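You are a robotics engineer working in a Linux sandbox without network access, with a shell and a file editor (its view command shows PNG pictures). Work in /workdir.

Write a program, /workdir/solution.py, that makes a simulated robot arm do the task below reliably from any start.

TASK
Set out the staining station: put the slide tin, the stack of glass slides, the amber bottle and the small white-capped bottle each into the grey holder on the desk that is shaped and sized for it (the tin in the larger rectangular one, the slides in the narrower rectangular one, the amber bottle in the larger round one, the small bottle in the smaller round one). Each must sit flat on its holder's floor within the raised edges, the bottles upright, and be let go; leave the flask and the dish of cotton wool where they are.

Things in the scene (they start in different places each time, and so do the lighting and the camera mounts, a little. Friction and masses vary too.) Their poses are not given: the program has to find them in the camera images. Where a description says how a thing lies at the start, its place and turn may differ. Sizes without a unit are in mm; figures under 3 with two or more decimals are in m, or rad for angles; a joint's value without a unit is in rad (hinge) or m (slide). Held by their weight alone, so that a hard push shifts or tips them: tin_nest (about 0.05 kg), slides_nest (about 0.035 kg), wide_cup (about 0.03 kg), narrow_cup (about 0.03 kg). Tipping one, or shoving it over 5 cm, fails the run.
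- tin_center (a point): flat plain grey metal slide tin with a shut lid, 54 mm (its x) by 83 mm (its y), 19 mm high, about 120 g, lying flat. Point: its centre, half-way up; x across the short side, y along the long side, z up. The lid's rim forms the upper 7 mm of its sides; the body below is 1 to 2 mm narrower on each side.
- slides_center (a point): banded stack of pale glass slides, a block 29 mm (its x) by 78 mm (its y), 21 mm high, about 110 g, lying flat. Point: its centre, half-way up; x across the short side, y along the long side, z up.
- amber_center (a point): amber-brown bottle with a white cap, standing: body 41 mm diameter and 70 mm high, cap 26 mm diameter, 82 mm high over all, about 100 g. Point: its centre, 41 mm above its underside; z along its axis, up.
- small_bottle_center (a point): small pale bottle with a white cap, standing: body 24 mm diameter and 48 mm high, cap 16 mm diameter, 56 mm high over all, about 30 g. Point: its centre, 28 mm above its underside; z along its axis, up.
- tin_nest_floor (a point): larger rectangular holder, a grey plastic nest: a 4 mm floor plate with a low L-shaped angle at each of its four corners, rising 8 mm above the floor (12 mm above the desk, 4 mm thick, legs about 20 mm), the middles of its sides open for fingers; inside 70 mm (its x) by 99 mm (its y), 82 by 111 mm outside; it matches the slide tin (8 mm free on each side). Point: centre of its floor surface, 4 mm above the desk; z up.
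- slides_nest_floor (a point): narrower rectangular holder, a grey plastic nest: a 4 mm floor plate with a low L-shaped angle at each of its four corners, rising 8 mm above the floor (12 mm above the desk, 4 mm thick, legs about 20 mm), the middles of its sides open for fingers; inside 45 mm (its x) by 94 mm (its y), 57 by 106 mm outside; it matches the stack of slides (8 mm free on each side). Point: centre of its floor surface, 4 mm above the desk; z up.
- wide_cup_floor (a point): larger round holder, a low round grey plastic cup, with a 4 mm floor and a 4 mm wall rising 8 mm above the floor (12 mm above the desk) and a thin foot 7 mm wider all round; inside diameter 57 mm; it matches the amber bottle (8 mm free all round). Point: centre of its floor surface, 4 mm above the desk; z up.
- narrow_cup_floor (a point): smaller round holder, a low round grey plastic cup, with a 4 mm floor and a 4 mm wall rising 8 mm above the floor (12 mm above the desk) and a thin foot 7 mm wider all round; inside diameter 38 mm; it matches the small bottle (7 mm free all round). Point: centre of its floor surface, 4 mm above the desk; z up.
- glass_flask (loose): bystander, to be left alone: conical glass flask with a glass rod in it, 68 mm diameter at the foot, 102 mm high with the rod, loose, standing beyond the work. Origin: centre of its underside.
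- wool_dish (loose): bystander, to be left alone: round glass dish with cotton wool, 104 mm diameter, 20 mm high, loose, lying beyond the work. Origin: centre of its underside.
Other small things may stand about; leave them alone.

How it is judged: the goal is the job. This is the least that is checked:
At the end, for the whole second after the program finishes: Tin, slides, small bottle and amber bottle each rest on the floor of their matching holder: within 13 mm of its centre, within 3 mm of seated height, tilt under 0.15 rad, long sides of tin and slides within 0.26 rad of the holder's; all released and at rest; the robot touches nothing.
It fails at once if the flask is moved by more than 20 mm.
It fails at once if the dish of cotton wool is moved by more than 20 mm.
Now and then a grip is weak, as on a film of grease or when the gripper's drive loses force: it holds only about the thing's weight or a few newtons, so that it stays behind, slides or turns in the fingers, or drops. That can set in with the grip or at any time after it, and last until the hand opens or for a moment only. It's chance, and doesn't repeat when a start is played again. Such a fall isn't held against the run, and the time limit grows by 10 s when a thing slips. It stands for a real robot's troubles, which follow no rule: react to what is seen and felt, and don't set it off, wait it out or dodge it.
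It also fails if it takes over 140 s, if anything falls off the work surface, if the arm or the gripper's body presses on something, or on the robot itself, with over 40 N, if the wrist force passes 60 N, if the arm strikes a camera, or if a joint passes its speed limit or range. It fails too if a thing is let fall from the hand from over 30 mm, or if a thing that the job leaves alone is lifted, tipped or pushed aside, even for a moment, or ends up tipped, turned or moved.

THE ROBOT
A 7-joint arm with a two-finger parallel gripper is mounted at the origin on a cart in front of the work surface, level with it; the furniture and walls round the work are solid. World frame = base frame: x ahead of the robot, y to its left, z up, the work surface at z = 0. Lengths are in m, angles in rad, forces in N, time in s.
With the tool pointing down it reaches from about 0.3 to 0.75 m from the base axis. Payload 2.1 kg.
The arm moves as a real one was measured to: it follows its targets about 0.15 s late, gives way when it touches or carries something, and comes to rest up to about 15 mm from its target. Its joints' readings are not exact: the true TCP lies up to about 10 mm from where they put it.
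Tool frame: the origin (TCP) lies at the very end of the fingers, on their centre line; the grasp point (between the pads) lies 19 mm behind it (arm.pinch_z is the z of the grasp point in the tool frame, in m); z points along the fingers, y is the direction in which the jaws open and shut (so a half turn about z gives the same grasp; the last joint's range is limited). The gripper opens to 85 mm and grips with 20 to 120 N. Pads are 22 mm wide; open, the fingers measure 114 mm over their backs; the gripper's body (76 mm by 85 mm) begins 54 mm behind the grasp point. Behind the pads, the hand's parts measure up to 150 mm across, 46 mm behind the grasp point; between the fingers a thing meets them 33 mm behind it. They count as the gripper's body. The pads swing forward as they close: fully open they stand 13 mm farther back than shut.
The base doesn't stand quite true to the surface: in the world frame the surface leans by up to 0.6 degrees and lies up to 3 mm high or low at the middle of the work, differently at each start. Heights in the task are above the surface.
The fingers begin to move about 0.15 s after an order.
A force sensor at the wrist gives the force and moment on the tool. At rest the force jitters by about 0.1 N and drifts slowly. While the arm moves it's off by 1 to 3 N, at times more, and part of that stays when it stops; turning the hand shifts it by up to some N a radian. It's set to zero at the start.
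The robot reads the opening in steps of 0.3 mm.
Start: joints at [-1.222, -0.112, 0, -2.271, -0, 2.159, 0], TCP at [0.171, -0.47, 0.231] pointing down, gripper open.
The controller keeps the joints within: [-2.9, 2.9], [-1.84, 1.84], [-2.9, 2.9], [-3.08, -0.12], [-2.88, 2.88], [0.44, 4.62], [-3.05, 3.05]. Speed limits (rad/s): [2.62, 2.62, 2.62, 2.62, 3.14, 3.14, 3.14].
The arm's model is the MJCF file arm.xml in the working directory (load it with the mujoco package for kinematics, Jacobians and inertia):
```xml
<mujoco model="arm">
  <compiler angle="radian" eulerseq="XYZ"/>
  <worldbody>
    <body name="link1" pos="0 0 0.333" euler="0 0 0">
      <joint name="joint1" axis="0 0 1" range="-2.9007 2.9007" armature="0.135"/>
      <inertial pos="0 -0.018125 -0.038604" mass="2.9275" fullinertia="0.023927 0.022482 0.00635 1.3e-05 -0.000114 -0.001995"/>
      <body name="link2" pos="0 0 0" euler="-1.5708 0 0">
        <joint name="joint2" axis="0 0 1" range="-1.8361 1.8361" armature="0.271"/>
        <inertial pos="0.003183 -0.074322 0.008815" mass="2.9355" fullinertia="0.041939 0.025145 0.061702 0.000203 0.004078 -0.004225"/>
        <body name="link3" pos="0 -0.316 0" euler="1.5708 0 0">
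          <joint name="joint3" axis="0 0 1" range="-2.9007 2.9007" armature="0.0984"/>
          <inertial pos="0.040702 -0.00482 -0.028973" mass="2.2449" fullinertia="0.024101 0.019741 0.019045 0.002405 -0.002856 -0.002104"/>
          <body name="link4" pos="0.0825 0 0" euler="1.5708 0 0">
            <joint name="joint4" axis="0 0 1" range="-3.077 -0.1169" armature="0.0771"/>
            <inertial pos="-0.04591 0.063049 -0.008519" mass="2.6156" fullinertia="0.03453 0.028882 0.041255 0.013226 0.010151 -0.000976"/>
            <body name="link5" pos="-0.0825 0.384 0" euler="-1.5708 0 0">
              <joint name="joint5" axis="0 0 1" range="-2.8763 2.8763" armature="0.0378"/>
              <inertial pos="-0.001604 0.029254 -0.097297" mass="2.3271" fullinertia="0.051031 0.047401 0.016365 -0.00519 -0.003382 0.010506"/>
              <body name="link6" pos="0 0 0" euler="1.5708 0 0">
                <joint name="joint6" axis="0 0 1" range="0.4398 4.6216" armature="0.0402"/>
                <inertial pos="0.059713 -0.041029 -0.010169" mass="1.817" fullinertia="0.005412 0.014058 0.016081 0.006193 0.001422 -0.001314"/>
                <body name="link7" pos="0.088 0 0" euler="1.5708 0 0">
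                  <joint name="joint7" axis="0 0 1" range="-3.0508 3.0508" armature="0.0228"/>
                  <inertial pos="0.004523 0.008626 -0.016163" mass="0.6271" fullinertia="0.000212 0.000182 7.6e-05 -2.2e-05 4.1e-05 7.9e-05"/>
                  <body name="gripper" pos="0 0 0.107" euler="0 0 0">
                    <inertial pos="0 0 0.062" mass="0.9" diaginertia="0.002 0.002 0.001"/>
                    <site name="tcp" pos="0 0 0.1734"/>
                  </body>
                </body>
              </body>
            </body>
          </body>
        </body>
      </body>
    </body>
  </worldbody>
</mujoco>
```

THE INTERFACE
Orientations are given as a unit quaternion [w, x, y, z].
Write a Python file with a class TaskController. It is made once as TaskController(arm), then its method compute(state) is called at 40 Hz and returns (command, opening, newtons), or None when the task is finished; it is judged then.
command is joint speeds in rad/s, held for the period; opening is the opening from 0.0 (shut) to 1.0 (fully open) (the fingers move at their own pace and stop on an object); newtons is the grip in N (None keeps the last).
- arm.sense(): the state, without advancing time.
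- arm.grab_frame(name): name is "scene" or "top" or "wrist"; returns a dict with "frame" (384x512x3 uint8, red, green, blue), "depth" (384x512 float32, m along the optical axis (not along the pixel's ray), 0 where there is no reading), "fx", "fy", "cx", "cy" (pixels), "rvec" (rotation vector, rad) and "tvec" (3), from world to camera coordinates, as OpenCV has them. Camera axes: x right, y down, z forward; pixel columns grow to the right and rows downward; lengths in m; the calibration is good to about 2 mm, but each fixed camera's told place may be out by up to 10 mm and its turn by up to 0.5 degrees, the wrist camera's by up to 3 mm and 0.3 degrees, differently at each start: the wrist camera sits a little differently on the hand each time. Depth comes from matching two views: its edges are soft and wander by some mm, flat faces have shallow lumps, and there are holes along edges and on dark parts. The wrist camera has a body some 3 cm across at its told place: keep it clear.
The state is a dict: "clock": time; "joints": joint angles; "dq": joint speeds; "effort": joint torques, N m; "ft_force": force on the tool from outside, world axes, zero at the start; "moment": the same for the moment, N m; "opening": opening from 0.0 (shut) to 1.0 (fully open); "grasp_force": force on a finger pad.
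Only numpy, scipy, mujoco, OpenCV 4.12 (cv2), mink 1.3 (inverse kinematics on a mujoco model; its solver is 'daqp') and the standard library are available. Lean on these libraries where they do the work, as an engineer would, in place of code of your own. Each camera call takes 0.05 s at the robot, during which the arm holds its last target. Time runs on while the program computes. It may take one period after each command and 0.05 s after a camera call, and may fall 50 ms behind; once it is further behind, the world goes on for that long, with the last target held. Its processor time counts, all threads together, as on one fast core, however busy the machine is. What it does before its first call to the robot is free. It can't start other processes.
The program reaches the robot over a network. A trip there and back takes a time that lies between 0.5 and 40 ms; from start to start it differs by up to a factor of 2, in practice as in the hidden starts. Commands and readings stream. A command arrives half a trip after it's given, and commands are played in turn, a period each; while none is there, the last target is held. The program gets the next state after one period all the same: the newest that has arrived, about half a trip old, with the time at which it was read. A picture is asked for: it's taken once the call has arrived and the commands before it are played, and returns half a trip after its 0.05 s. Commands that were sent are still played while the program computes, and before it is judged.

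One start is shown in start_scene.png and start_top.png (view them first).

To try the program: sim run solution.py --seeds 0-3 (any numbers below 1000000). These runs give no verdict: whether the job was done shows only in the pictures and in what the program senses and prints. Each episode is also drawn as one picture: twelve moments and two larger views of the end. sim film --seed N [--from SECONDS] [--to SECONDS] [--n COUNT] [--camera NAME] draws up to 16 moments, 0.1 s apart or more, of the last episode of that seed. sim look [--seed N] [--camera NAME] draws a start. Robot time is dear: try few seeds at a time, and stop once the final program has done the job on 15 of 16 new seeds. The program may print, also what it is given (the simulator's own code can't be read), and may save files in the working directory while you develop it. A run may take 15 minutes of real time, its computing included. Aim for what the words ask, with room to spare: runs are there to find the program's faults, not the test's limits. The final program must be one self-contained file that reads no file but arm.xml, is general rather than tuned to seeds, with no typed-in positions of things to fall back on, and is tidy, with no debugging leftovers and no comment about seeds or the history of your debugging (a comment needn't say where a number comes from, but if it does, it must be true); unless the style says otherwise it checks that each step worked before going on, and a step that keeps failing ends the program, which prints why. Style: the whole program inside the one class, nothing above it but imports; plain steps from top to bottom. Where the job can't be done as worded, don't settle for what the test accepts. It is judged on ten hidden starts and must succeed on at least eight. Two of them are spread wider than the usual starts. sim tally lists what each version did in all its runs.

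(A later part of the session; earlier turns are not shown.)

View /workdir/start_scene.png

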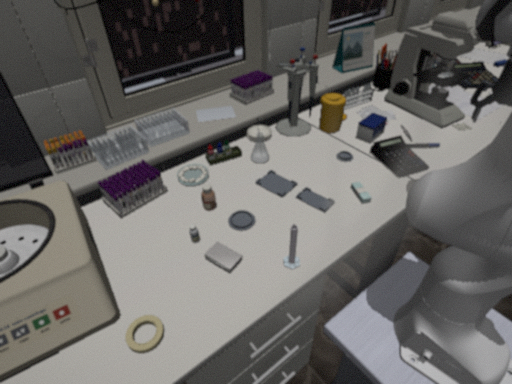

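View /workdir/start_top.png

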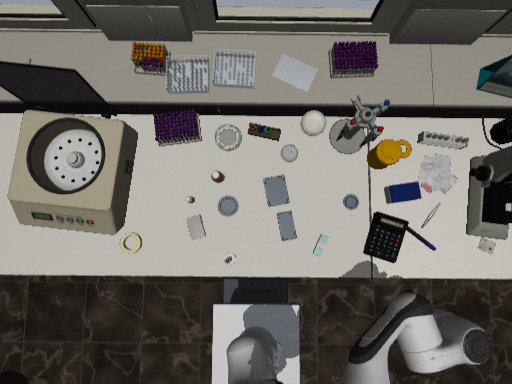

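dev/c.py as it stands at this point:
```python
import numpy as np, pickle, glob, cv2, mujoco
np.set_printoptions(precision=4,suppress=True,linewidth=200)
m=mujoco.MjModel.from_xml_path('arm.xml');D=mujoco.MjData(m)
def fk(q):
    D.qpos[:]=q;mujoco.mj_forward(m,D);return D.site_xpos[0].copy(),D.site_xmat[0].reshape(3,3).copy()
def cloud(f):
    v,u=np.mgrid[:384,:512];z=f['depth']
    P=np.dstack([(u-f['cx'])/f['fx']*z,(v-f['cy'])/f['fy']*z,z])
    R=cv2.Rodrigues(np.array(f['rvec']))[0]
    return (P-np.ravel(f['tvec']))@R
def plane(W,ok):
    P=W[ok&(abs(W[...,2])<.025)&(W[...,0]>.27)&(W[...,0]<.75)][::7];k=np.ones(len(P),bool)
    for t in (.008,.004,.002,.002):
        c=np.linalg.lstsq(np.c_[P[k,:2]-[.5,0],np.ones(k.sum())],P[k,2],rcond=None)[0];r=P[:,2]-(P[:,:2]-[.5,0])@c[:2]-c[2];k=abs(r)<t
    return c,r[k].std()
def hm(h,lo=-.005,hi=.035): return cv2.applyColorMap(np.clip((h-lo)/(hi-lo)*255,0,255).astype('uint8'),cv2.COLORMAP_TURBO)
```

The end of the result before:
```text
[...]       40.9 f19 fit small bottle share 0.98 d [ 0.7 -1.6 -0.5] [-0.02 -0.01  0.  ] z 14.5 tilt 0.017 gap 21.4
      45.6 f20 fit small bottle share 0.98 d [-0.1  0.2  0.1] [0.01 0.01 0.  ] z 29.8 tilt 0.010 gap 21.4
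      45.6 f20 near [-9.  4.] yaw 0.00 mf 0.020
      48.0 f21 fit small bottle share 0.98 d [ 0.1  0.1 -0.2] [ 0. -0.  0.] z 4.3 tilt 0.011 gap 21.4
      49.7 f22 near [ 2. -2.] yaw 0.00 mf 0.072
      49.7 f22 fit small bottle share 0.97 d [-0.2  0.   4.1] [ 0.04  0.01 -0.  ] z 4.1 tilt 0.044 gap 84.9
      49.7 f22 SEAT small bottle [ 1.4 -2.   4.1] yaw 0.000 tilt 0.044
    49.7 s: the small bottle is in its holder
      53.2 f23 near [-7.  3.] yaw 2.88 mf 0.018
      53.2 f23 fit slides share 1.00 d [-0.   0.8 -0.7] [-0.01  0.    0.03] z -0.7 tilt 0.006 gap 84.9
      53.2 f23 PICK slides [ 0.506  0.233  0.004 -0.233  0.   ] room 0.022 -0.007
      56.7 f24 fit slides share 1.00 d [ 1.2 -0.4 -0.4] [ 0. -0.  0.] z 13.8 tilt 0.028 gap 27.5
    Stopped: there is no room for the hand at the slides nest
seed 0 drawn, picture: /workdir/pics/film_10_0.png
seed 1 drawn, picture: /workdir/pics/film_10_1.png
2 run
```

```bash
cd /workdir; cat > dev/v.py <<'E'
import sys
from c import *
fr,log,sc=pickle.load(open(f'data/r_{sys.argv[1]}.pkl','rb'))
I=[fr[int(i)]['frame'][...,::-1].copy() for i in sys.argv[2].split(',')]
im=np.zeros((384,512,3),'uint8')
for p in sc:
    u,v=int((p[1]+.54)/1.08*512),int((p[0]-.24)/1.08*512);im[v:v+2,u:u+2]=hm(np.array([[p[2]]]),-.01,.15)[0,0]
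I.append(im)
while len(I)%3: I.append(im*0)
cv2.imwrite('pics/v%s.png'%sys.argv[1],np.vstack([np.hstack(I[i:i+3]) for i in range(0,len(I),3)]))
if len(sys.argv)>3:
    a,b,n=map(float,sys.argv[3:6])
    for st,aim,trim,h,o in log[::int(n)]:
        if a<st['clock']<b: print('%.2f'%st['clock'],(aim[:3]*1e3).round(1),((h-aim)*1e3).round(1),(trim*1e3).round(0),st['ft_force'].round(1),'%.1f %.1f'%(st['opening']*85,st['grasp_force']))
E
python dev/v.py 84858587 8,9,10,11,19 12 23 4; python dev/v.py 84864801 19,24 
```

View /workdir/pics/v84858587.png

View /workdir/pics/v84864801.png

```text
12.07 [606. 219.  70.] [ 0.9 -0.1 -2.  -2.2 -5.9] [  5.  -0.   8. -19. -45.] [-2.3  0.1 -1.9] 84.9 0.0
12.18 [606. 219.  70.] [ 1.8  0.2 -3.2 -1.9 -8.2] [  5.  -0.   8. -19. -45.] [-2.6 -0.5 -0.6] 84.9 0.0
12.28 [605.8 219.2  70. ] [ 2.9  0.5 -3.7 -3.3 -5.1] [  4.  -0.   8. -19. -44.] [-3.1  0.2 -0.2] 84.9 0.0
12.43 [602.2 223.1  70. ] [  6.6  -3.3  -3.2 -34.5  -5.6] [  4.  -1.   9. -19. -43.] [-3.1  0.1 -0.4] 84.9 0.0
12.53 [599.6 226.1  70. ] [  9.   -5.3  -3.  -55.7  -6.1] [  3.  -1.   9. -19. -41.] [-2.9 -0.1 -0.3] 82.1 0.0
12.62 [599.6 226.1  70. ] [  7.7  -1.1  -2.5 -47.1  -7.8] [  2.  -1.  10. -16. -39.] [-3.1 -0.3 -0.2] 82.1 0.0
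12.72 [599.6 226.1  70. ] [  6.2   3.4  -1.9 -39.3  -8.5] [ -0.  -2.  10.  -4. -36.] [-3.   0.1  0.2] 82.1 0.0
12.82 [599.6 226.1  70. ] [  5.1   4.1  -1.4 -31.4  -8.4] [ -2.  -3.  11.   6. -34.] [-2.6  0.1 -0.3] 82.1 0.0
12.93 [599.6 226.1  70. ] [  4.1   1.9  -1.  -21.1  -8.4] [ -3.  -4.  11.  14. -31.] [-2.7 -1.1 -0.5] 82.1 0.0
13.03 [599.6 226.1  70. ] [  2.8  -0.4  -0.5 -11.   -8.3] [ -4.  -4.  11.  18. -29.] [-2.5 -1.5 -0.3] 82.1 0.0
13.12 [599.6 226.1  69.7] [ 1.5 -1.5  0.4 -2.7 -7.9] [ -5.  -4.  12.  20. -26.] [-3.1 -0.5  0.4] 82.1 0.0
13.22 [599.6 226.1  67.1] [ 0.5 -1.8  3.4  2.7 -7.4] [ -5.  -3.  12.  20. -24.] [-3.2 -0.9 -0.1] 82.1 0.0
13.32 [599.6 226.1  62.2] [-0.2 -2.1  8.   5.6 -6.6] [ -5.  -2.  12.  18. -22.] [-2.8 -1.  -0.2] 82.1 0.0
13.43 [599.6 226.1  55.3] [-1.9 -2.8 13.3  6.5 -4.1] [ -5.  -2.  12.  16. -20.] [-2.9  0.4  0.6] 82.1 0.0
13.53 [599.6 226.1  47. ] [-4.7 -3.8 18.7  6.7  0.1] [ -4.  -1.  12.  14. -20.] [-3.6  0.3  0. ] 82.1 0.0
13.62 [599.6 226.1  37.9] [-6.1 -4.2 22.6  7.   2.3] [ -2.   1.  12.  12. -20.] [-3.9 -0.8 -0.5] 82.1 0.0
13.72 [599.6 226.1  28.6] [-6.1 -3.9 23.3  7.5  2.8] [  0.   2.  12.  10. -21.] [-4.  -0.1  0. ] 82.1 0.0
13.82 [599.6 226.1  20. ] [-6.1 -3.2 21.2  8.6  2.7] [  2.   3.  12.   8. -22.] [-4.4 -1.  -0.4] 82.1 0.0
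13.93 [599.6 226.1  12.7] [-5.8 -2.3 18.   9.8  2.3] [  4.   4.  12.   5. -23.] [-4.  -1.7 -0.1] 82.1 0.0
14.03 [599.6 226.1   7.3] [-4.4 -1.3 15.  10.5  1.7] [  5.   4.  12.   2. -23.] [-4.1 -0.9 -0.4] 82.1 0.0
14.12 [599.6 226.1   4.1] [-2.3 -0.3 11.7 10.7  1.1] [  6.   4.  12.  -1. -24.] [-3.1 -0.1 -0.2] 82.1 0.0
14.22 [599.6 226.1   3.4] [-0.3  0.5  7.6 10.7  0.9] [  6.   4.  12.  -5. -24.] [-2.9  0.  -0.5] 82.1 0.0
14.32 [599.6 226.1   3.4] [ 1.1  1.1  4.8 10.7  0.8] [  6.   4.  12.  -8. -24.] [-3.  -0.3 -0.6] 82.1 0.0
14.43 [599.6 226.1   3.4] [ 2.   1.4  4.2 10.7  0.4] [  6.   4.  11. -11. -24.] [-3.1 -0.7 -0.5] 82.1 0.0
14.53 [599.6 226.1   3.4] [ 2.4  1.6  4.6 10.7 -0.1] [  5.   3.  10. -14. -24.] [-3.1 -0.6  0.3] 82.1 0.0
14.62 [599.6 226.1   3.4] [ 2.4  1.6  4.5 10.7 -0.1] [  4.   3.   8. -17. -24.] [-3.1 -0.9 -0.2] 82.1 0.0
14.72 [599.6 226.1   3.4] [ 2.2  1.4  4.  10.3  0.4] [  4.   2.   7. -21. -24.] [-3.3 -1.   0. ] 82.1 0.0
14.82 [599.6 226.1   3.4] [1.7 1.  2.7 8.4 1.6] [  3.   2.   6. -23. -25.] [-3.5 -0.4  0.1] 82.1 0.0
14.93 [599.6 226.1   3.4] [1.4 0.7 1.1 5.7 2.2] [  3.   2.   6. -25. -25.] [-2.8 -1.1 -0.6] 82.1 0.0
15.03 [599.6 226.1   3.4] [ 1.2  0.6 -0.1  3.3  2.3] [  3.   2.   6. -25. -25.] [-3.3 -0.7 -0.4] 82.1 0.0
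15.12 [599.6 226.1   3.4] [ 1.3  0.6 -0.5  2.1  2.1] [  3.   2.   6. -25. -25.] [-3.3 -0.5 -0. ] 73.0 0.0
15.22 [599.6 226.1   3.4] [ 1.4  0.7 -0.5  1.6  1.9] [  3.   2.   6. -25. -25.] [-3.3 -0.5  0.3] 59.1 0.0
15.32 [599.6 226.1   3.4] [2.2 0.9 0.4 1.3 0.1] [  3.   2.   6. -25. -25.] [-3.  -0.6 -0.2] 51.6 42.8
15.43 [599.6 226.1   3.4] [ 1.9  0.8 -0.1  1.3  0.6] [  3.   2.   6. -25. -25.] [-3.6 -1.   2.6] 51.6 43.2
15.53 [599.6 226.1   6.3] [ 1.9  0.8 -3.1  1.3  0.6] [  2.   2.   6. -25. -25.] [-3.8 -1.1  1.7] 51.6 43.2
15.62 [599.6 226.1  13.4] [  1.9   0.8 -10.1   1.2   0.6] [  2.   1.   6. -25. -25.] [-3.5 -0.9  1.7] 51.6 43.2
15.72 [599.6 226.1  20.5] [  2.1   0.8 -16.9   1.    0.2] [  1.   1.   6. -26. -25.] [-2.8 -0.8 -1.8] 51.6 42.8
15.82 [599.6 226.1  23.4] [  3.5   1.4 -16.8   0.7  -2.9] [  0.   1.   6. -26. -25.] [-3.1 -0.4 -2.2] 51.6 42.8
15.93 [599.6 226.1  23.4] [  6.4   2.5 -10.4   0.5  -9.7] [  0.   1.   6. -26. -25.] [-2.2  0.1 -2.5] 51.6 42.8
16.02 [599.6 226.1  23.4] [  8.4   3.2  -5.4   0.4 -14.7] [  0.   1.   6. -26. -25.] [-2.5 -1.1 -0.5] 51.6 42.8
16.26 [599.6 226.1  28.1] [  6.3   2.4 -10.8   0.4 -13.1] [ -2.  -0.   8. -26. -21.] [-3.  -0.6 -1.5] 51.6 42.8
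16.36 [599.6 226.1  41.3] [  6.3   2.4 -23.8   0.4 -13.2] [ -4.  -1.   8. -26. -17.] [-3.  -0.9 -2.1] 51.6 42.8
16.46 [599.6 226.1  60.1] [  8.1   2.9 -37.8   0.1 -17.6] [ -6.  -2.   8. -26. -12.] [-3.6 -1.1 -2.2] 51.6 42.8
16.56 [599.6 226.1  80.5] [  9.6   2.8 -45.3  -1.6 -20.1] [ -9.  -2.   8. -26.  -6.] [-3.8 -1.  -3.5] 51.6 42.8
16.66 [599.6 226.1  98.2] [  9.4   2.4 -41.9  -5.8 -18.6] [-11.  -3.   8. -25.  -1.] [-3.3 -0.2 -1.4] 51.6 42.8
16.76 [599.6 226.1 109.5] [  7.    1.5 -28.6 -10.7 -14.6] [-14.  -4.   8. -22.   4.] [-3.3  0.6 -0.6] 51.6 42.8
16.86 [599.5 225.9 112.2] [  2.3   0.2 -10.5 -14.8  -9.4] [-15.  -4.   8. -18.   8.] [-1.8 -1.3  0.5] 51.6 42.8
16.96 [597.9 222.4 112.2] [ -1.3   2.1   1.1 -19.   -4.4] [-15.  -4.   7. -13.  10.] [-3.6 -1.4  0.1] 51.6 42.8
17.06 [594.2 214.4 112.2] [ -1.7   8.3   1.9 -23.9  -0.3] [-15.  -4.   7.  -8.  10.] [-2.6 -0.7  0.4] 51.6 42.8
17.16 [588.5 201.9 112.2] [  0.2  16.2  -2.7 -26.3   6.3] [-15.  -4.   7.  -2.   9.] [-3.5  1.6 -0.5] 51.6 42.8
17.26 [580.8 185.3 112.2] [  4.5  23.6  -7.1 -26.5  13.4] [-15.  -4.   7.  -2.   9.] [-2.9  0.1 -1.6] 51.6 42.8
17.36 [571.4 164.7 112.2] [  9.3  29.4  -9.  -27.8  21. ] [-15.  -4.   7.  -2.   9.] [-3.3 -0.4 -2.3] 51.6 42.8
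17.46 [560.3 140.7 112.2] [ 12.8  34.   -8.7 -30.9  29.1] [-15.  -4.   7.  -2.   9.] [-2.5  0.6 -2.9] 51.6 42.8
17.56 [547.9 113.6 112.2] [ 15.6  38.2  -7.6 -34.3  34.7] [-15.  -4.   7.  -2.   9.] [-3.4  2.4 -4.3] 51.6 42.8
17.66 [534.2  84.  112.2] [ 17.4  41.6  -7.1 -37.7  39. ] [-15.  -4.   7.  -2.   9.] [-4.   2.8 -0.6] 51.6 42.8
17.76 [519.7  52.4 112.2] [ 18.4  44.2  -7.2 -40.9  43. ] [-15.  -4.   7.  -2.   9.] [-4.2 -0.2 -2.7] 51.6 42.8
17.86 [504.5  19.4 112.2] [ 18.7  45.8  -7.5 -43.8  47. ] [-15.  -4.   7.  -2.   9.] [-2.1  1.4 -1.9] 51.6 42.8
17.96 [489.  -14.4 112.2] [ 18.4  46.6  -7.5 -46.4  50.5] [-15.  -4.   7.  -2.   9.] [-4.9  3.3  1.3] 51.6 42.8
18.06 [473.4 -48.4 112.2] [ 17.4  46.5  -7.2 -48.6  53.5] [-15.  -4.   7.  -2.   9.] [-4.2 -0.1 -1.4] 51.6 42.8
18.16 [458.  -81.9 112.2] [ 15.8  45.8  -6.7 -50.3  55.6] [-15.  -4.   7.  -2.   9.] [-4.3 -1.4 -3.1] 51.6 42.8
18.26 [ 443.1 -114.3  112.2] [ 13.6  44.4  -6.1 -51.2  56.6] [-15.  -4.   7.  -2.   9.] [-3.9 -1.4 -2. ] 51.6 42.8
18.36 [ 429.  -145.   112.2] [ 11.   42.3  -5.5 -51.4  56.4] [-15.  -4.   7.  -2.   9.] [-3.1 -1.   1.9] 51.6 42.8
18.46 [ 415.9 -173.4  112.2] [  8.2  39.4  -4.8 -50.7  55.2] [-15.  -4.   7.  -2.   9.] [-4.2 -1.4 -1.2] 51.6 42.7
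18.56 [ 404.1 -199.   112.2] [  5.2  35.7  -4.2 -49.   53.4] [-15.  -4.   7.  -2.   9.] [-6.3 -0.8  1.8] 51.6 42.7
18.66 [ 393.8 -221.4  112.2] [  2.1  31.2  -3.7 -46.2  51.4] [-15.  -4.   7.  -2.   9.] [-3.  -1.1 -2.3] 51.6 42.7
18.76 [ 385.3 -240.   112.2] [ -1.3  25.9  -3.4 -42.7  49.3] [-15.  -4.   7.  -2.   9.] [-3.3 -1.5  0.4] 51.6 42.8
18.86 [ 378.6 -254.6  112.2] [ -5.6  20.4  -3.2 -38.7  46.6] [-15.  -4.   7.  -2.   9.] [-3.4  0.9 -1.8] 51.6 42.8
18.96 [ 373.8 -264.9  112.2] [-10.4  14.6  -2.9 -34.2  43.6] [-15.  -4.   7.  -2.   9.] [-3.6 -0.5 -1.2] 51.6 42.8
19.06 [ 371.2 -270.6  112.2] [-15.    8.3  -2.4 -29.2  40.9] [-15.  -4.   7.   5.  -4.] [-4.4 -2.  -1.1] 51.6 42.8
19.16 [ 370.6 -272.   111.9] [-18.7   1.   -1.3 -21.   36.1] [-13.  -3.   7.  11. -15.] [-5.2 -1.7 -0.7] 51.6 42.8
19.26 [ 370.6 -272.   105. ] [-20.   -4.1   6.2 -10.   29.2] [ -7.  -2.   8.  15. -25.] [-5.3 -1.6 -1.6] 51.6 42.8
19.36 [ 370.6 -272.    90.6] [-16.8  -4.6  20.6  -1.3  19.6] [ -1.  -0.   8.  17. -32.] [-4.9 -2.4 -2.4] 51.6 42.8
19.46 [ 370.6 -272.    72.3] [-10.7  -1.8  34.1   6.2   9. ] [  3.   0.   8.  16. -35.] [-4.3 -0.7  0.1] 51.6 42.8
19.56 [ 370.6 -272.    54.6] [-6.2  1.3 38.4 11.6  2.2] [  5.   0.   8.  13. -37.] [-2.8 -1.5 -0.7] 51.6 42.8
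19.66 [ 370.6 -272.    41.8] [-4.   2.7 31.4 12.4  0.6] [  6.  -0.   8.   9. -37.] [-4.4  0.6 -1.3] 51.6 42.8
19.76 [ 370.6 -272.    37.2] [-3.2  2.5 15.4 10.3  0.8] [  7.  -1.   8.   6. -37.] [-4.6 -1.   0.1] 51.2 39.6
19.86 [ 370.6 -272.    37.2] [-2.7  1.9 -0.1  8.3  1.3] [  7.  -1.   8.   6. -37.] [-4.8 -1.8 -4. ] 48.9 44.4
19.96 [ 370.6 -272.    37.2] [-0.4  0.2 -6.2  7.4  0.9] [  7.  -1.   8.   6. -37.] [-3.8 -1.2 -1.9] 48.9 44.4
20.06 [ 370.6 -272.    37.2] [ 2.4 -1.9 -5.2  7.3 -3.3] [  7.  -1.   8.   6. -37.] [-3.5 -0.9 -1.9] 48.9 44.4
20.21 [ 372.2 -271.1   34.1] [  2.6  -4.1   2.3  26.8 -17.2] [  6.  -0.   8.   4. -32.] [-3.8 -0.7 -1.3] 48.9 44.4
20.31 [ 375.6 -269.4   28. ] [ -0.6  -5.7   8.4  66.2 -15.9] [  5.   1.   8.   4. -27.] [-3.9 -0.6 -1.6] 48.9 44.4
20.41 [ 377.2 -268.6   25. ] [ -1.8  -5.2  10.8  75.4 -14.2] [  4.   2.   8.   4. -22.] [-3.9 -0.9 -0.8] 48.9 44.4
20.51 [ 377.2 -268.6   25. ] [-1.7 -1.3  7.4 51.  -7.3] [  4.   2.   8.  -2. -18.] [-4.2 -1.3 -1.6] 48.9 44.4
20.61 [ 377.2 -268.6   25. ] [-1.9  2.4  3.5 35.8  0.2] [  4.   2.   8. -14. -18.] [-2.6 -0.3 -2.1] 48.9 44.4
20.71 [ 377.2 -268.6   25. ] [-2.   3.4  1.9 23.1  2.9] [  5.   1.   7. -22. -18.] [-3.3 -0.5 -2.4] 48.9 44.4
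20.81 [ 377.2 -268.6   25. ] [-1.1  2.7  2.4 12.   1.5] [  5.   0.   6. -27. -19.] [-4.4 -1.2 -1.2] 48.9 44.4
20.91 [ 377.2 -268.6   25. ] [-0.   2.   2.9  4.  -0.3] [  6.  -1.   5. -29. -19.] [-3.6 -0.9 -1.7] 48.9 44.4
21.01 [ 377.2 -268.6   25. ] [ 0.4  1.7  2.7 -0.8 -0.2] [  5.  -1.   4. -29. -19.] [-3.9 -0.5 -1.3] 48.9 44.4
21.11 [ 377.2 -268.6   25. ] [ 0.5  1.6  1.8 -3.2  0.8] [  5.  -2.   4. -29. -19.] [-3.1 -0.9 -0.9] 48.9 44.4
21.21 [ 377.2 -268.6   25. ] [ 0.6  1.5  0.6 -3.6  1.3] [  5.  -2.   4. -28. -19.] [-3.5 -0.9 -0.9] 48.9 44.4
21.31 [ 377.2 -268.6   25. ] [ 0.7  1.3 -0.3 -3.7  1.3] [  5.  -2.   4. -26. -20.] [-3.9 -0.4 -1.5] 48.9 44.4
21.41 [ 377.2 -268.6   25. ] [ 0.8  0.9 -0.7 -4.3  1.1] [  5.  -3.   4. -25. -20.] [-3.7  0.1 -0.7] 48.9 44.4
21.51 [ 377.2 -268.6   24.5] [ 0.7  0.4 -0.3 -5.4  0.8] [  4.  -3.   4. -24. -20.] [-3.8 -0.1 -1.4] 48.9 44.4
21.61 [ 377.2 -268.6   23.6] [ 0.5 -0.   0.7 -6.3  0.6] [  4.  -3.   4. -22. -21.] [-3.5 -0.3 -1.6] 48.9 44.4
21.71 [ 377.2 -268.6   22.2] [ 0.4 -0.2  2.  -6.8  0.5] [  4.  -3.   4. -20. -21.] [-3.5 -0.5 -1.6] 48.9 44.4
21.81 [ 377.2 -268.6   20.4] [ 0.4 -0.2  3.  -6.9  0.5] [  4.  -3.   4. -18. -21.] [-3.1 -0.2 -1.4] 48.9 44.4
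21.91 [ 377.2 -268.6   18.4] [ 0.2 -0.2  3.7 -6.9  0.6] [  4.  -3.   4. -16. -21.] [-3.2 -0.8 -0.3] 48.9 44.4
22.01 [ 377.2 -268.6   16.2] [ 0.1 -0.1  3.9 -6.9  0.8] [  4.  -3.   4. -14. -21.] [-3.5 -0.1 -0.9] 48.9 44.4
22.11 [ 377.2 -268.6   14.1] [-0.1  0.   3.8 -6.9  0.9] [  4.  -3.   4. -12. -22.] [-3.2 -1.  -1.1] 48.9 44.4
22.21 [ 377.2 -268.6   16.4] [ 0.1 -0.2  0.  -7.  -0.2] [  4.  -3.   4. -10. -22.] [-4.5  0.1  4.6] 48.9 45.5
22.31 [ 377.2 -268.6   16.7] [ 0.3 -0.4 -0.  -7.  -0.9] [  4.  -3.   4. -10. -22.] [-4.6  0.3  3.2] 48.9 45.2
22.46 [ 377.2 -268.6   23.4] [ 0.5 -0.5 -6.7 -7.  -1.2] [  4.  -3.   4.  -7. -21.] [-3.9  0.1  0.9] 48.9 44.8
22.56 [ 377.2 -268.6   34.3] [  0.9  -0.8 -17.3  -7.   -2. ] [  4.  -2.   4.  -5. -21.] [-3.7 -0.6 -1.5] 48.9 44.5
22.66 [ 377.2 -268.6   41. ] [  3.3  -2.4 -21.8  -7.   -7.9] [  3.  -2.   4.  -3. -19.] [-4.2 -0.6 -2. ] 48.9 44.4
22.76 [ 377.3 -268.6   40.1] [  7.2  -5.2 -14.1 -13.7 -19.4] [  1.  -1.   4.  -1. -14.] [-4.  -0.7 -0.6] 48.9 44.4
22.86 [ 377.3 -268.6   39.9] [  9.   -6.4  -6.7 -14.8 -25. ] [  1.  -0.   5.  -1. -13.] [-2.2 -0.2 -1.2] 48.9 44.4
22.96 [ 377.3 -268.6   39.9] [  8.2  -5.7  -3.2 -14.8 -23.2] [  1.  -0.   5.  -1. -13.] [-4.1 -0.5 -1.3] 48.9 44.4
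```

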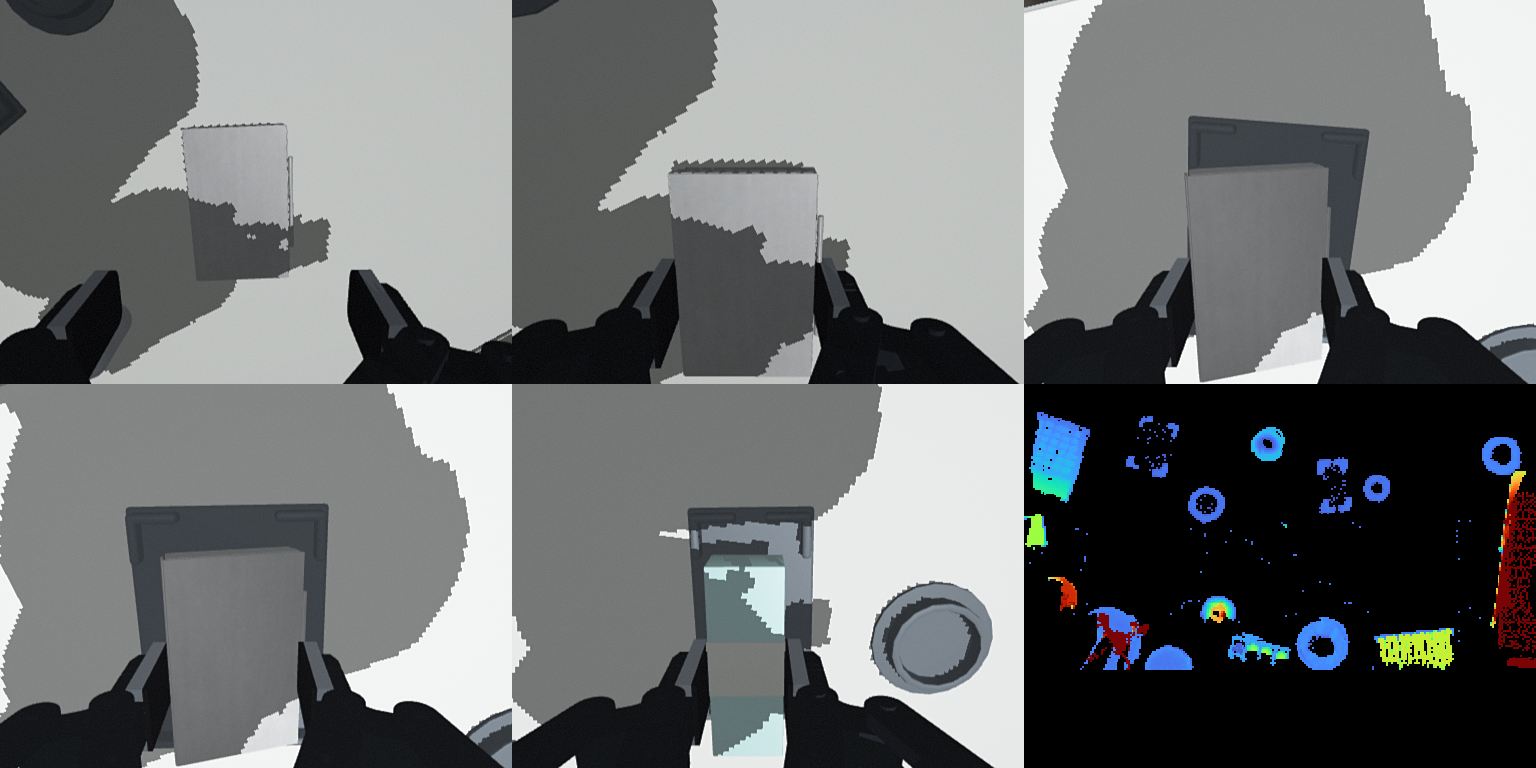

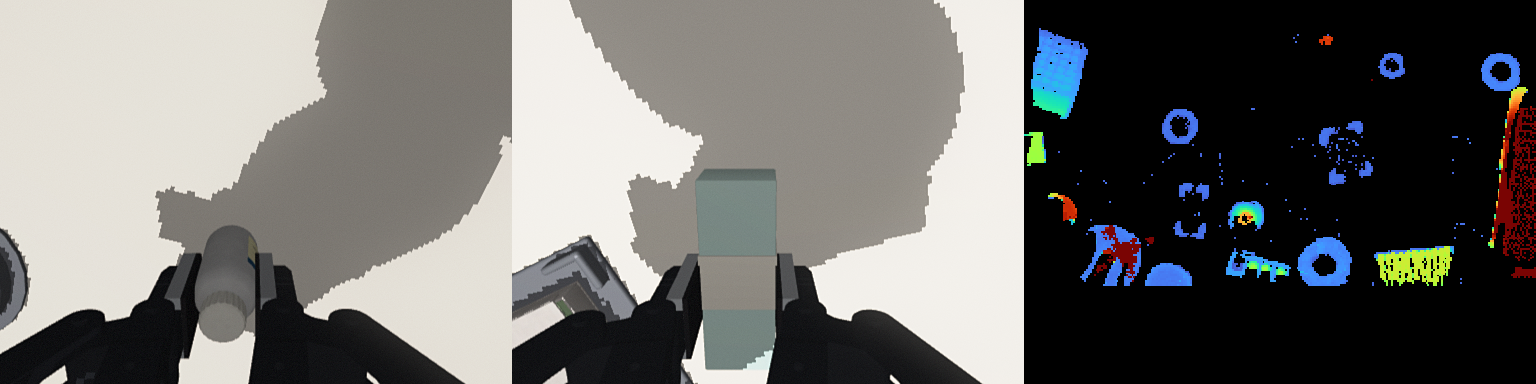

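```bash
cd /workdir; cat > dev/id.py <<'E'
from c import *
fr,log=pickle.load(open(sorted(glob.glob('data/s1_*'))[0],'rb'))
t=np.array([s['clock'] for s,_ in log]);q=np.array([s['joints'] for s,_ in log]);dq=np.array([s['dq'] for s,_ in log]);ef=np.array([s['effort'] for s,_ in log]);qc=np.array([c for _,c in log])
qc=qc-qc[0]+q[0]
Js=[];G=[];Ms=[]
for a,b in zip(q,dq):
    D.qvel[:]=b;fk(a);J=np.zeros((6,7));mujoco.mj_jacSite(m,D,J[:3],J[3:],0);Js.append(J);G.append(D.qfrc_bias.copy());M=np.zeros((7,7));mujoco.mj_fullM(m,M,D.qM) if hasattr(D,'qM') else mujoco.mj_fullM(m,D,M);Ms.append(M)
Js=np.array(Js);tau=ef-np.array(G)
for off in (0,-.1734,):
 for dl in (1,2,3,4,5):
  A=[];y=[]
  for i in range(10,len(t)-130):
    J=Js[i].copy()
    if off:
        p,R=fk(q[i]);r=R[:,2]*off;J[:3]+=np.cross(J[3:].T,r).T
    e=qc[i-dl]-q[i];v=dq[i]
    A.append(np.c_[np.diag(e),J[:3].T@J[:3]@e,J[3:].T@J[3:]@e,-np.diag(v),-J[:3].T@J[:3]@v,-J[3:].T@J[3:]@v,np.eye(7)]);y.append(tau[i])
  A=np.vstack(A);y=np.concatenate(y);x=np.linalg.lstsq(A,y,rcond=None)[0];print(off,dl,(A@x-y).std().round(3),x.round(1))
dd=np.gradient(dq,t,axis=0);fric=tau-np.einsum('nij,nj->ni',np.array(Ms),dd)
for j in range(7):
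    k=abs(dq[:,j])>.02
    if k.sum()>10: print(j,k.sum(),np.linalg.lstsq(np.c_[np.sign(dq[k,j]),dq[k,j],np.ones(k.sum())],fric[k,j],rcond=None)[0])
E
python dev/id.py
```

```text
Traceback (most recent call last):
  File "/workdir/dev/id.py", line 7, in <module>
    D.qvel[:]=b;fk(a);J=np.zeros((6,7));mujoco.mj_jacSite(m,D,J[:3],J[3:],0);Js.append(J);G.append(D.qfrc_bias.copy());M=np.zeros((7,7));mujoco.mj_fullM(m,M,D.qM) if hasattr(D,'qM') else mujoco.mj_fullM(m,D,M);Ms.append(M)
                                                                                                                                         ~~~~~~~~~~~~~~~^^^^^^^^^^
TypeError: mj_fullM(): incompatible function arguments. The following argument types are supported:
    1. (m: mujoco._structs.MjModel, d: mujoco._structs.MjData, dst: typing.Annotated[numpy.typing.NDArray[numpy.float64], "[m, n]", "flags.writeable", "flags.c_contiguous"]) -> None

Invoked with: <mujoco._structs.MjModel object at 0x7f84dc99a2f0>, array([[0., 0., 0., 0., 0., 0., 0.],
       [0., 0., 0., 0., 0., 0., 0.],
       [0., 0., 0., 0., 0., 0., 0.],
       [0., 0., 0., 0., 0., 0., 0.],
       [0., 0., 0., 0., 0., 0., 0.],
       [0., 0., 0., 0., 0., 0., 0.],
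       [0., 0., 0., 0., 0., 0., 0.]]), array([ 1.3767,  2.2161, -0.0129,  1.3994, -0.0142,  1.2509,  1.2134, -0.0175, -0.9556, -0.0166,  0.0709,  0.0169,  0.0064, -0.0056,  0.0095,  0.1062,  0.0029,  0.187 , -0.0025, -0.1286, -0.0022,
        0.0239,  0.0002,  0.0008, -0.0006, -0.0026, -0.0011, -0.0026])
```

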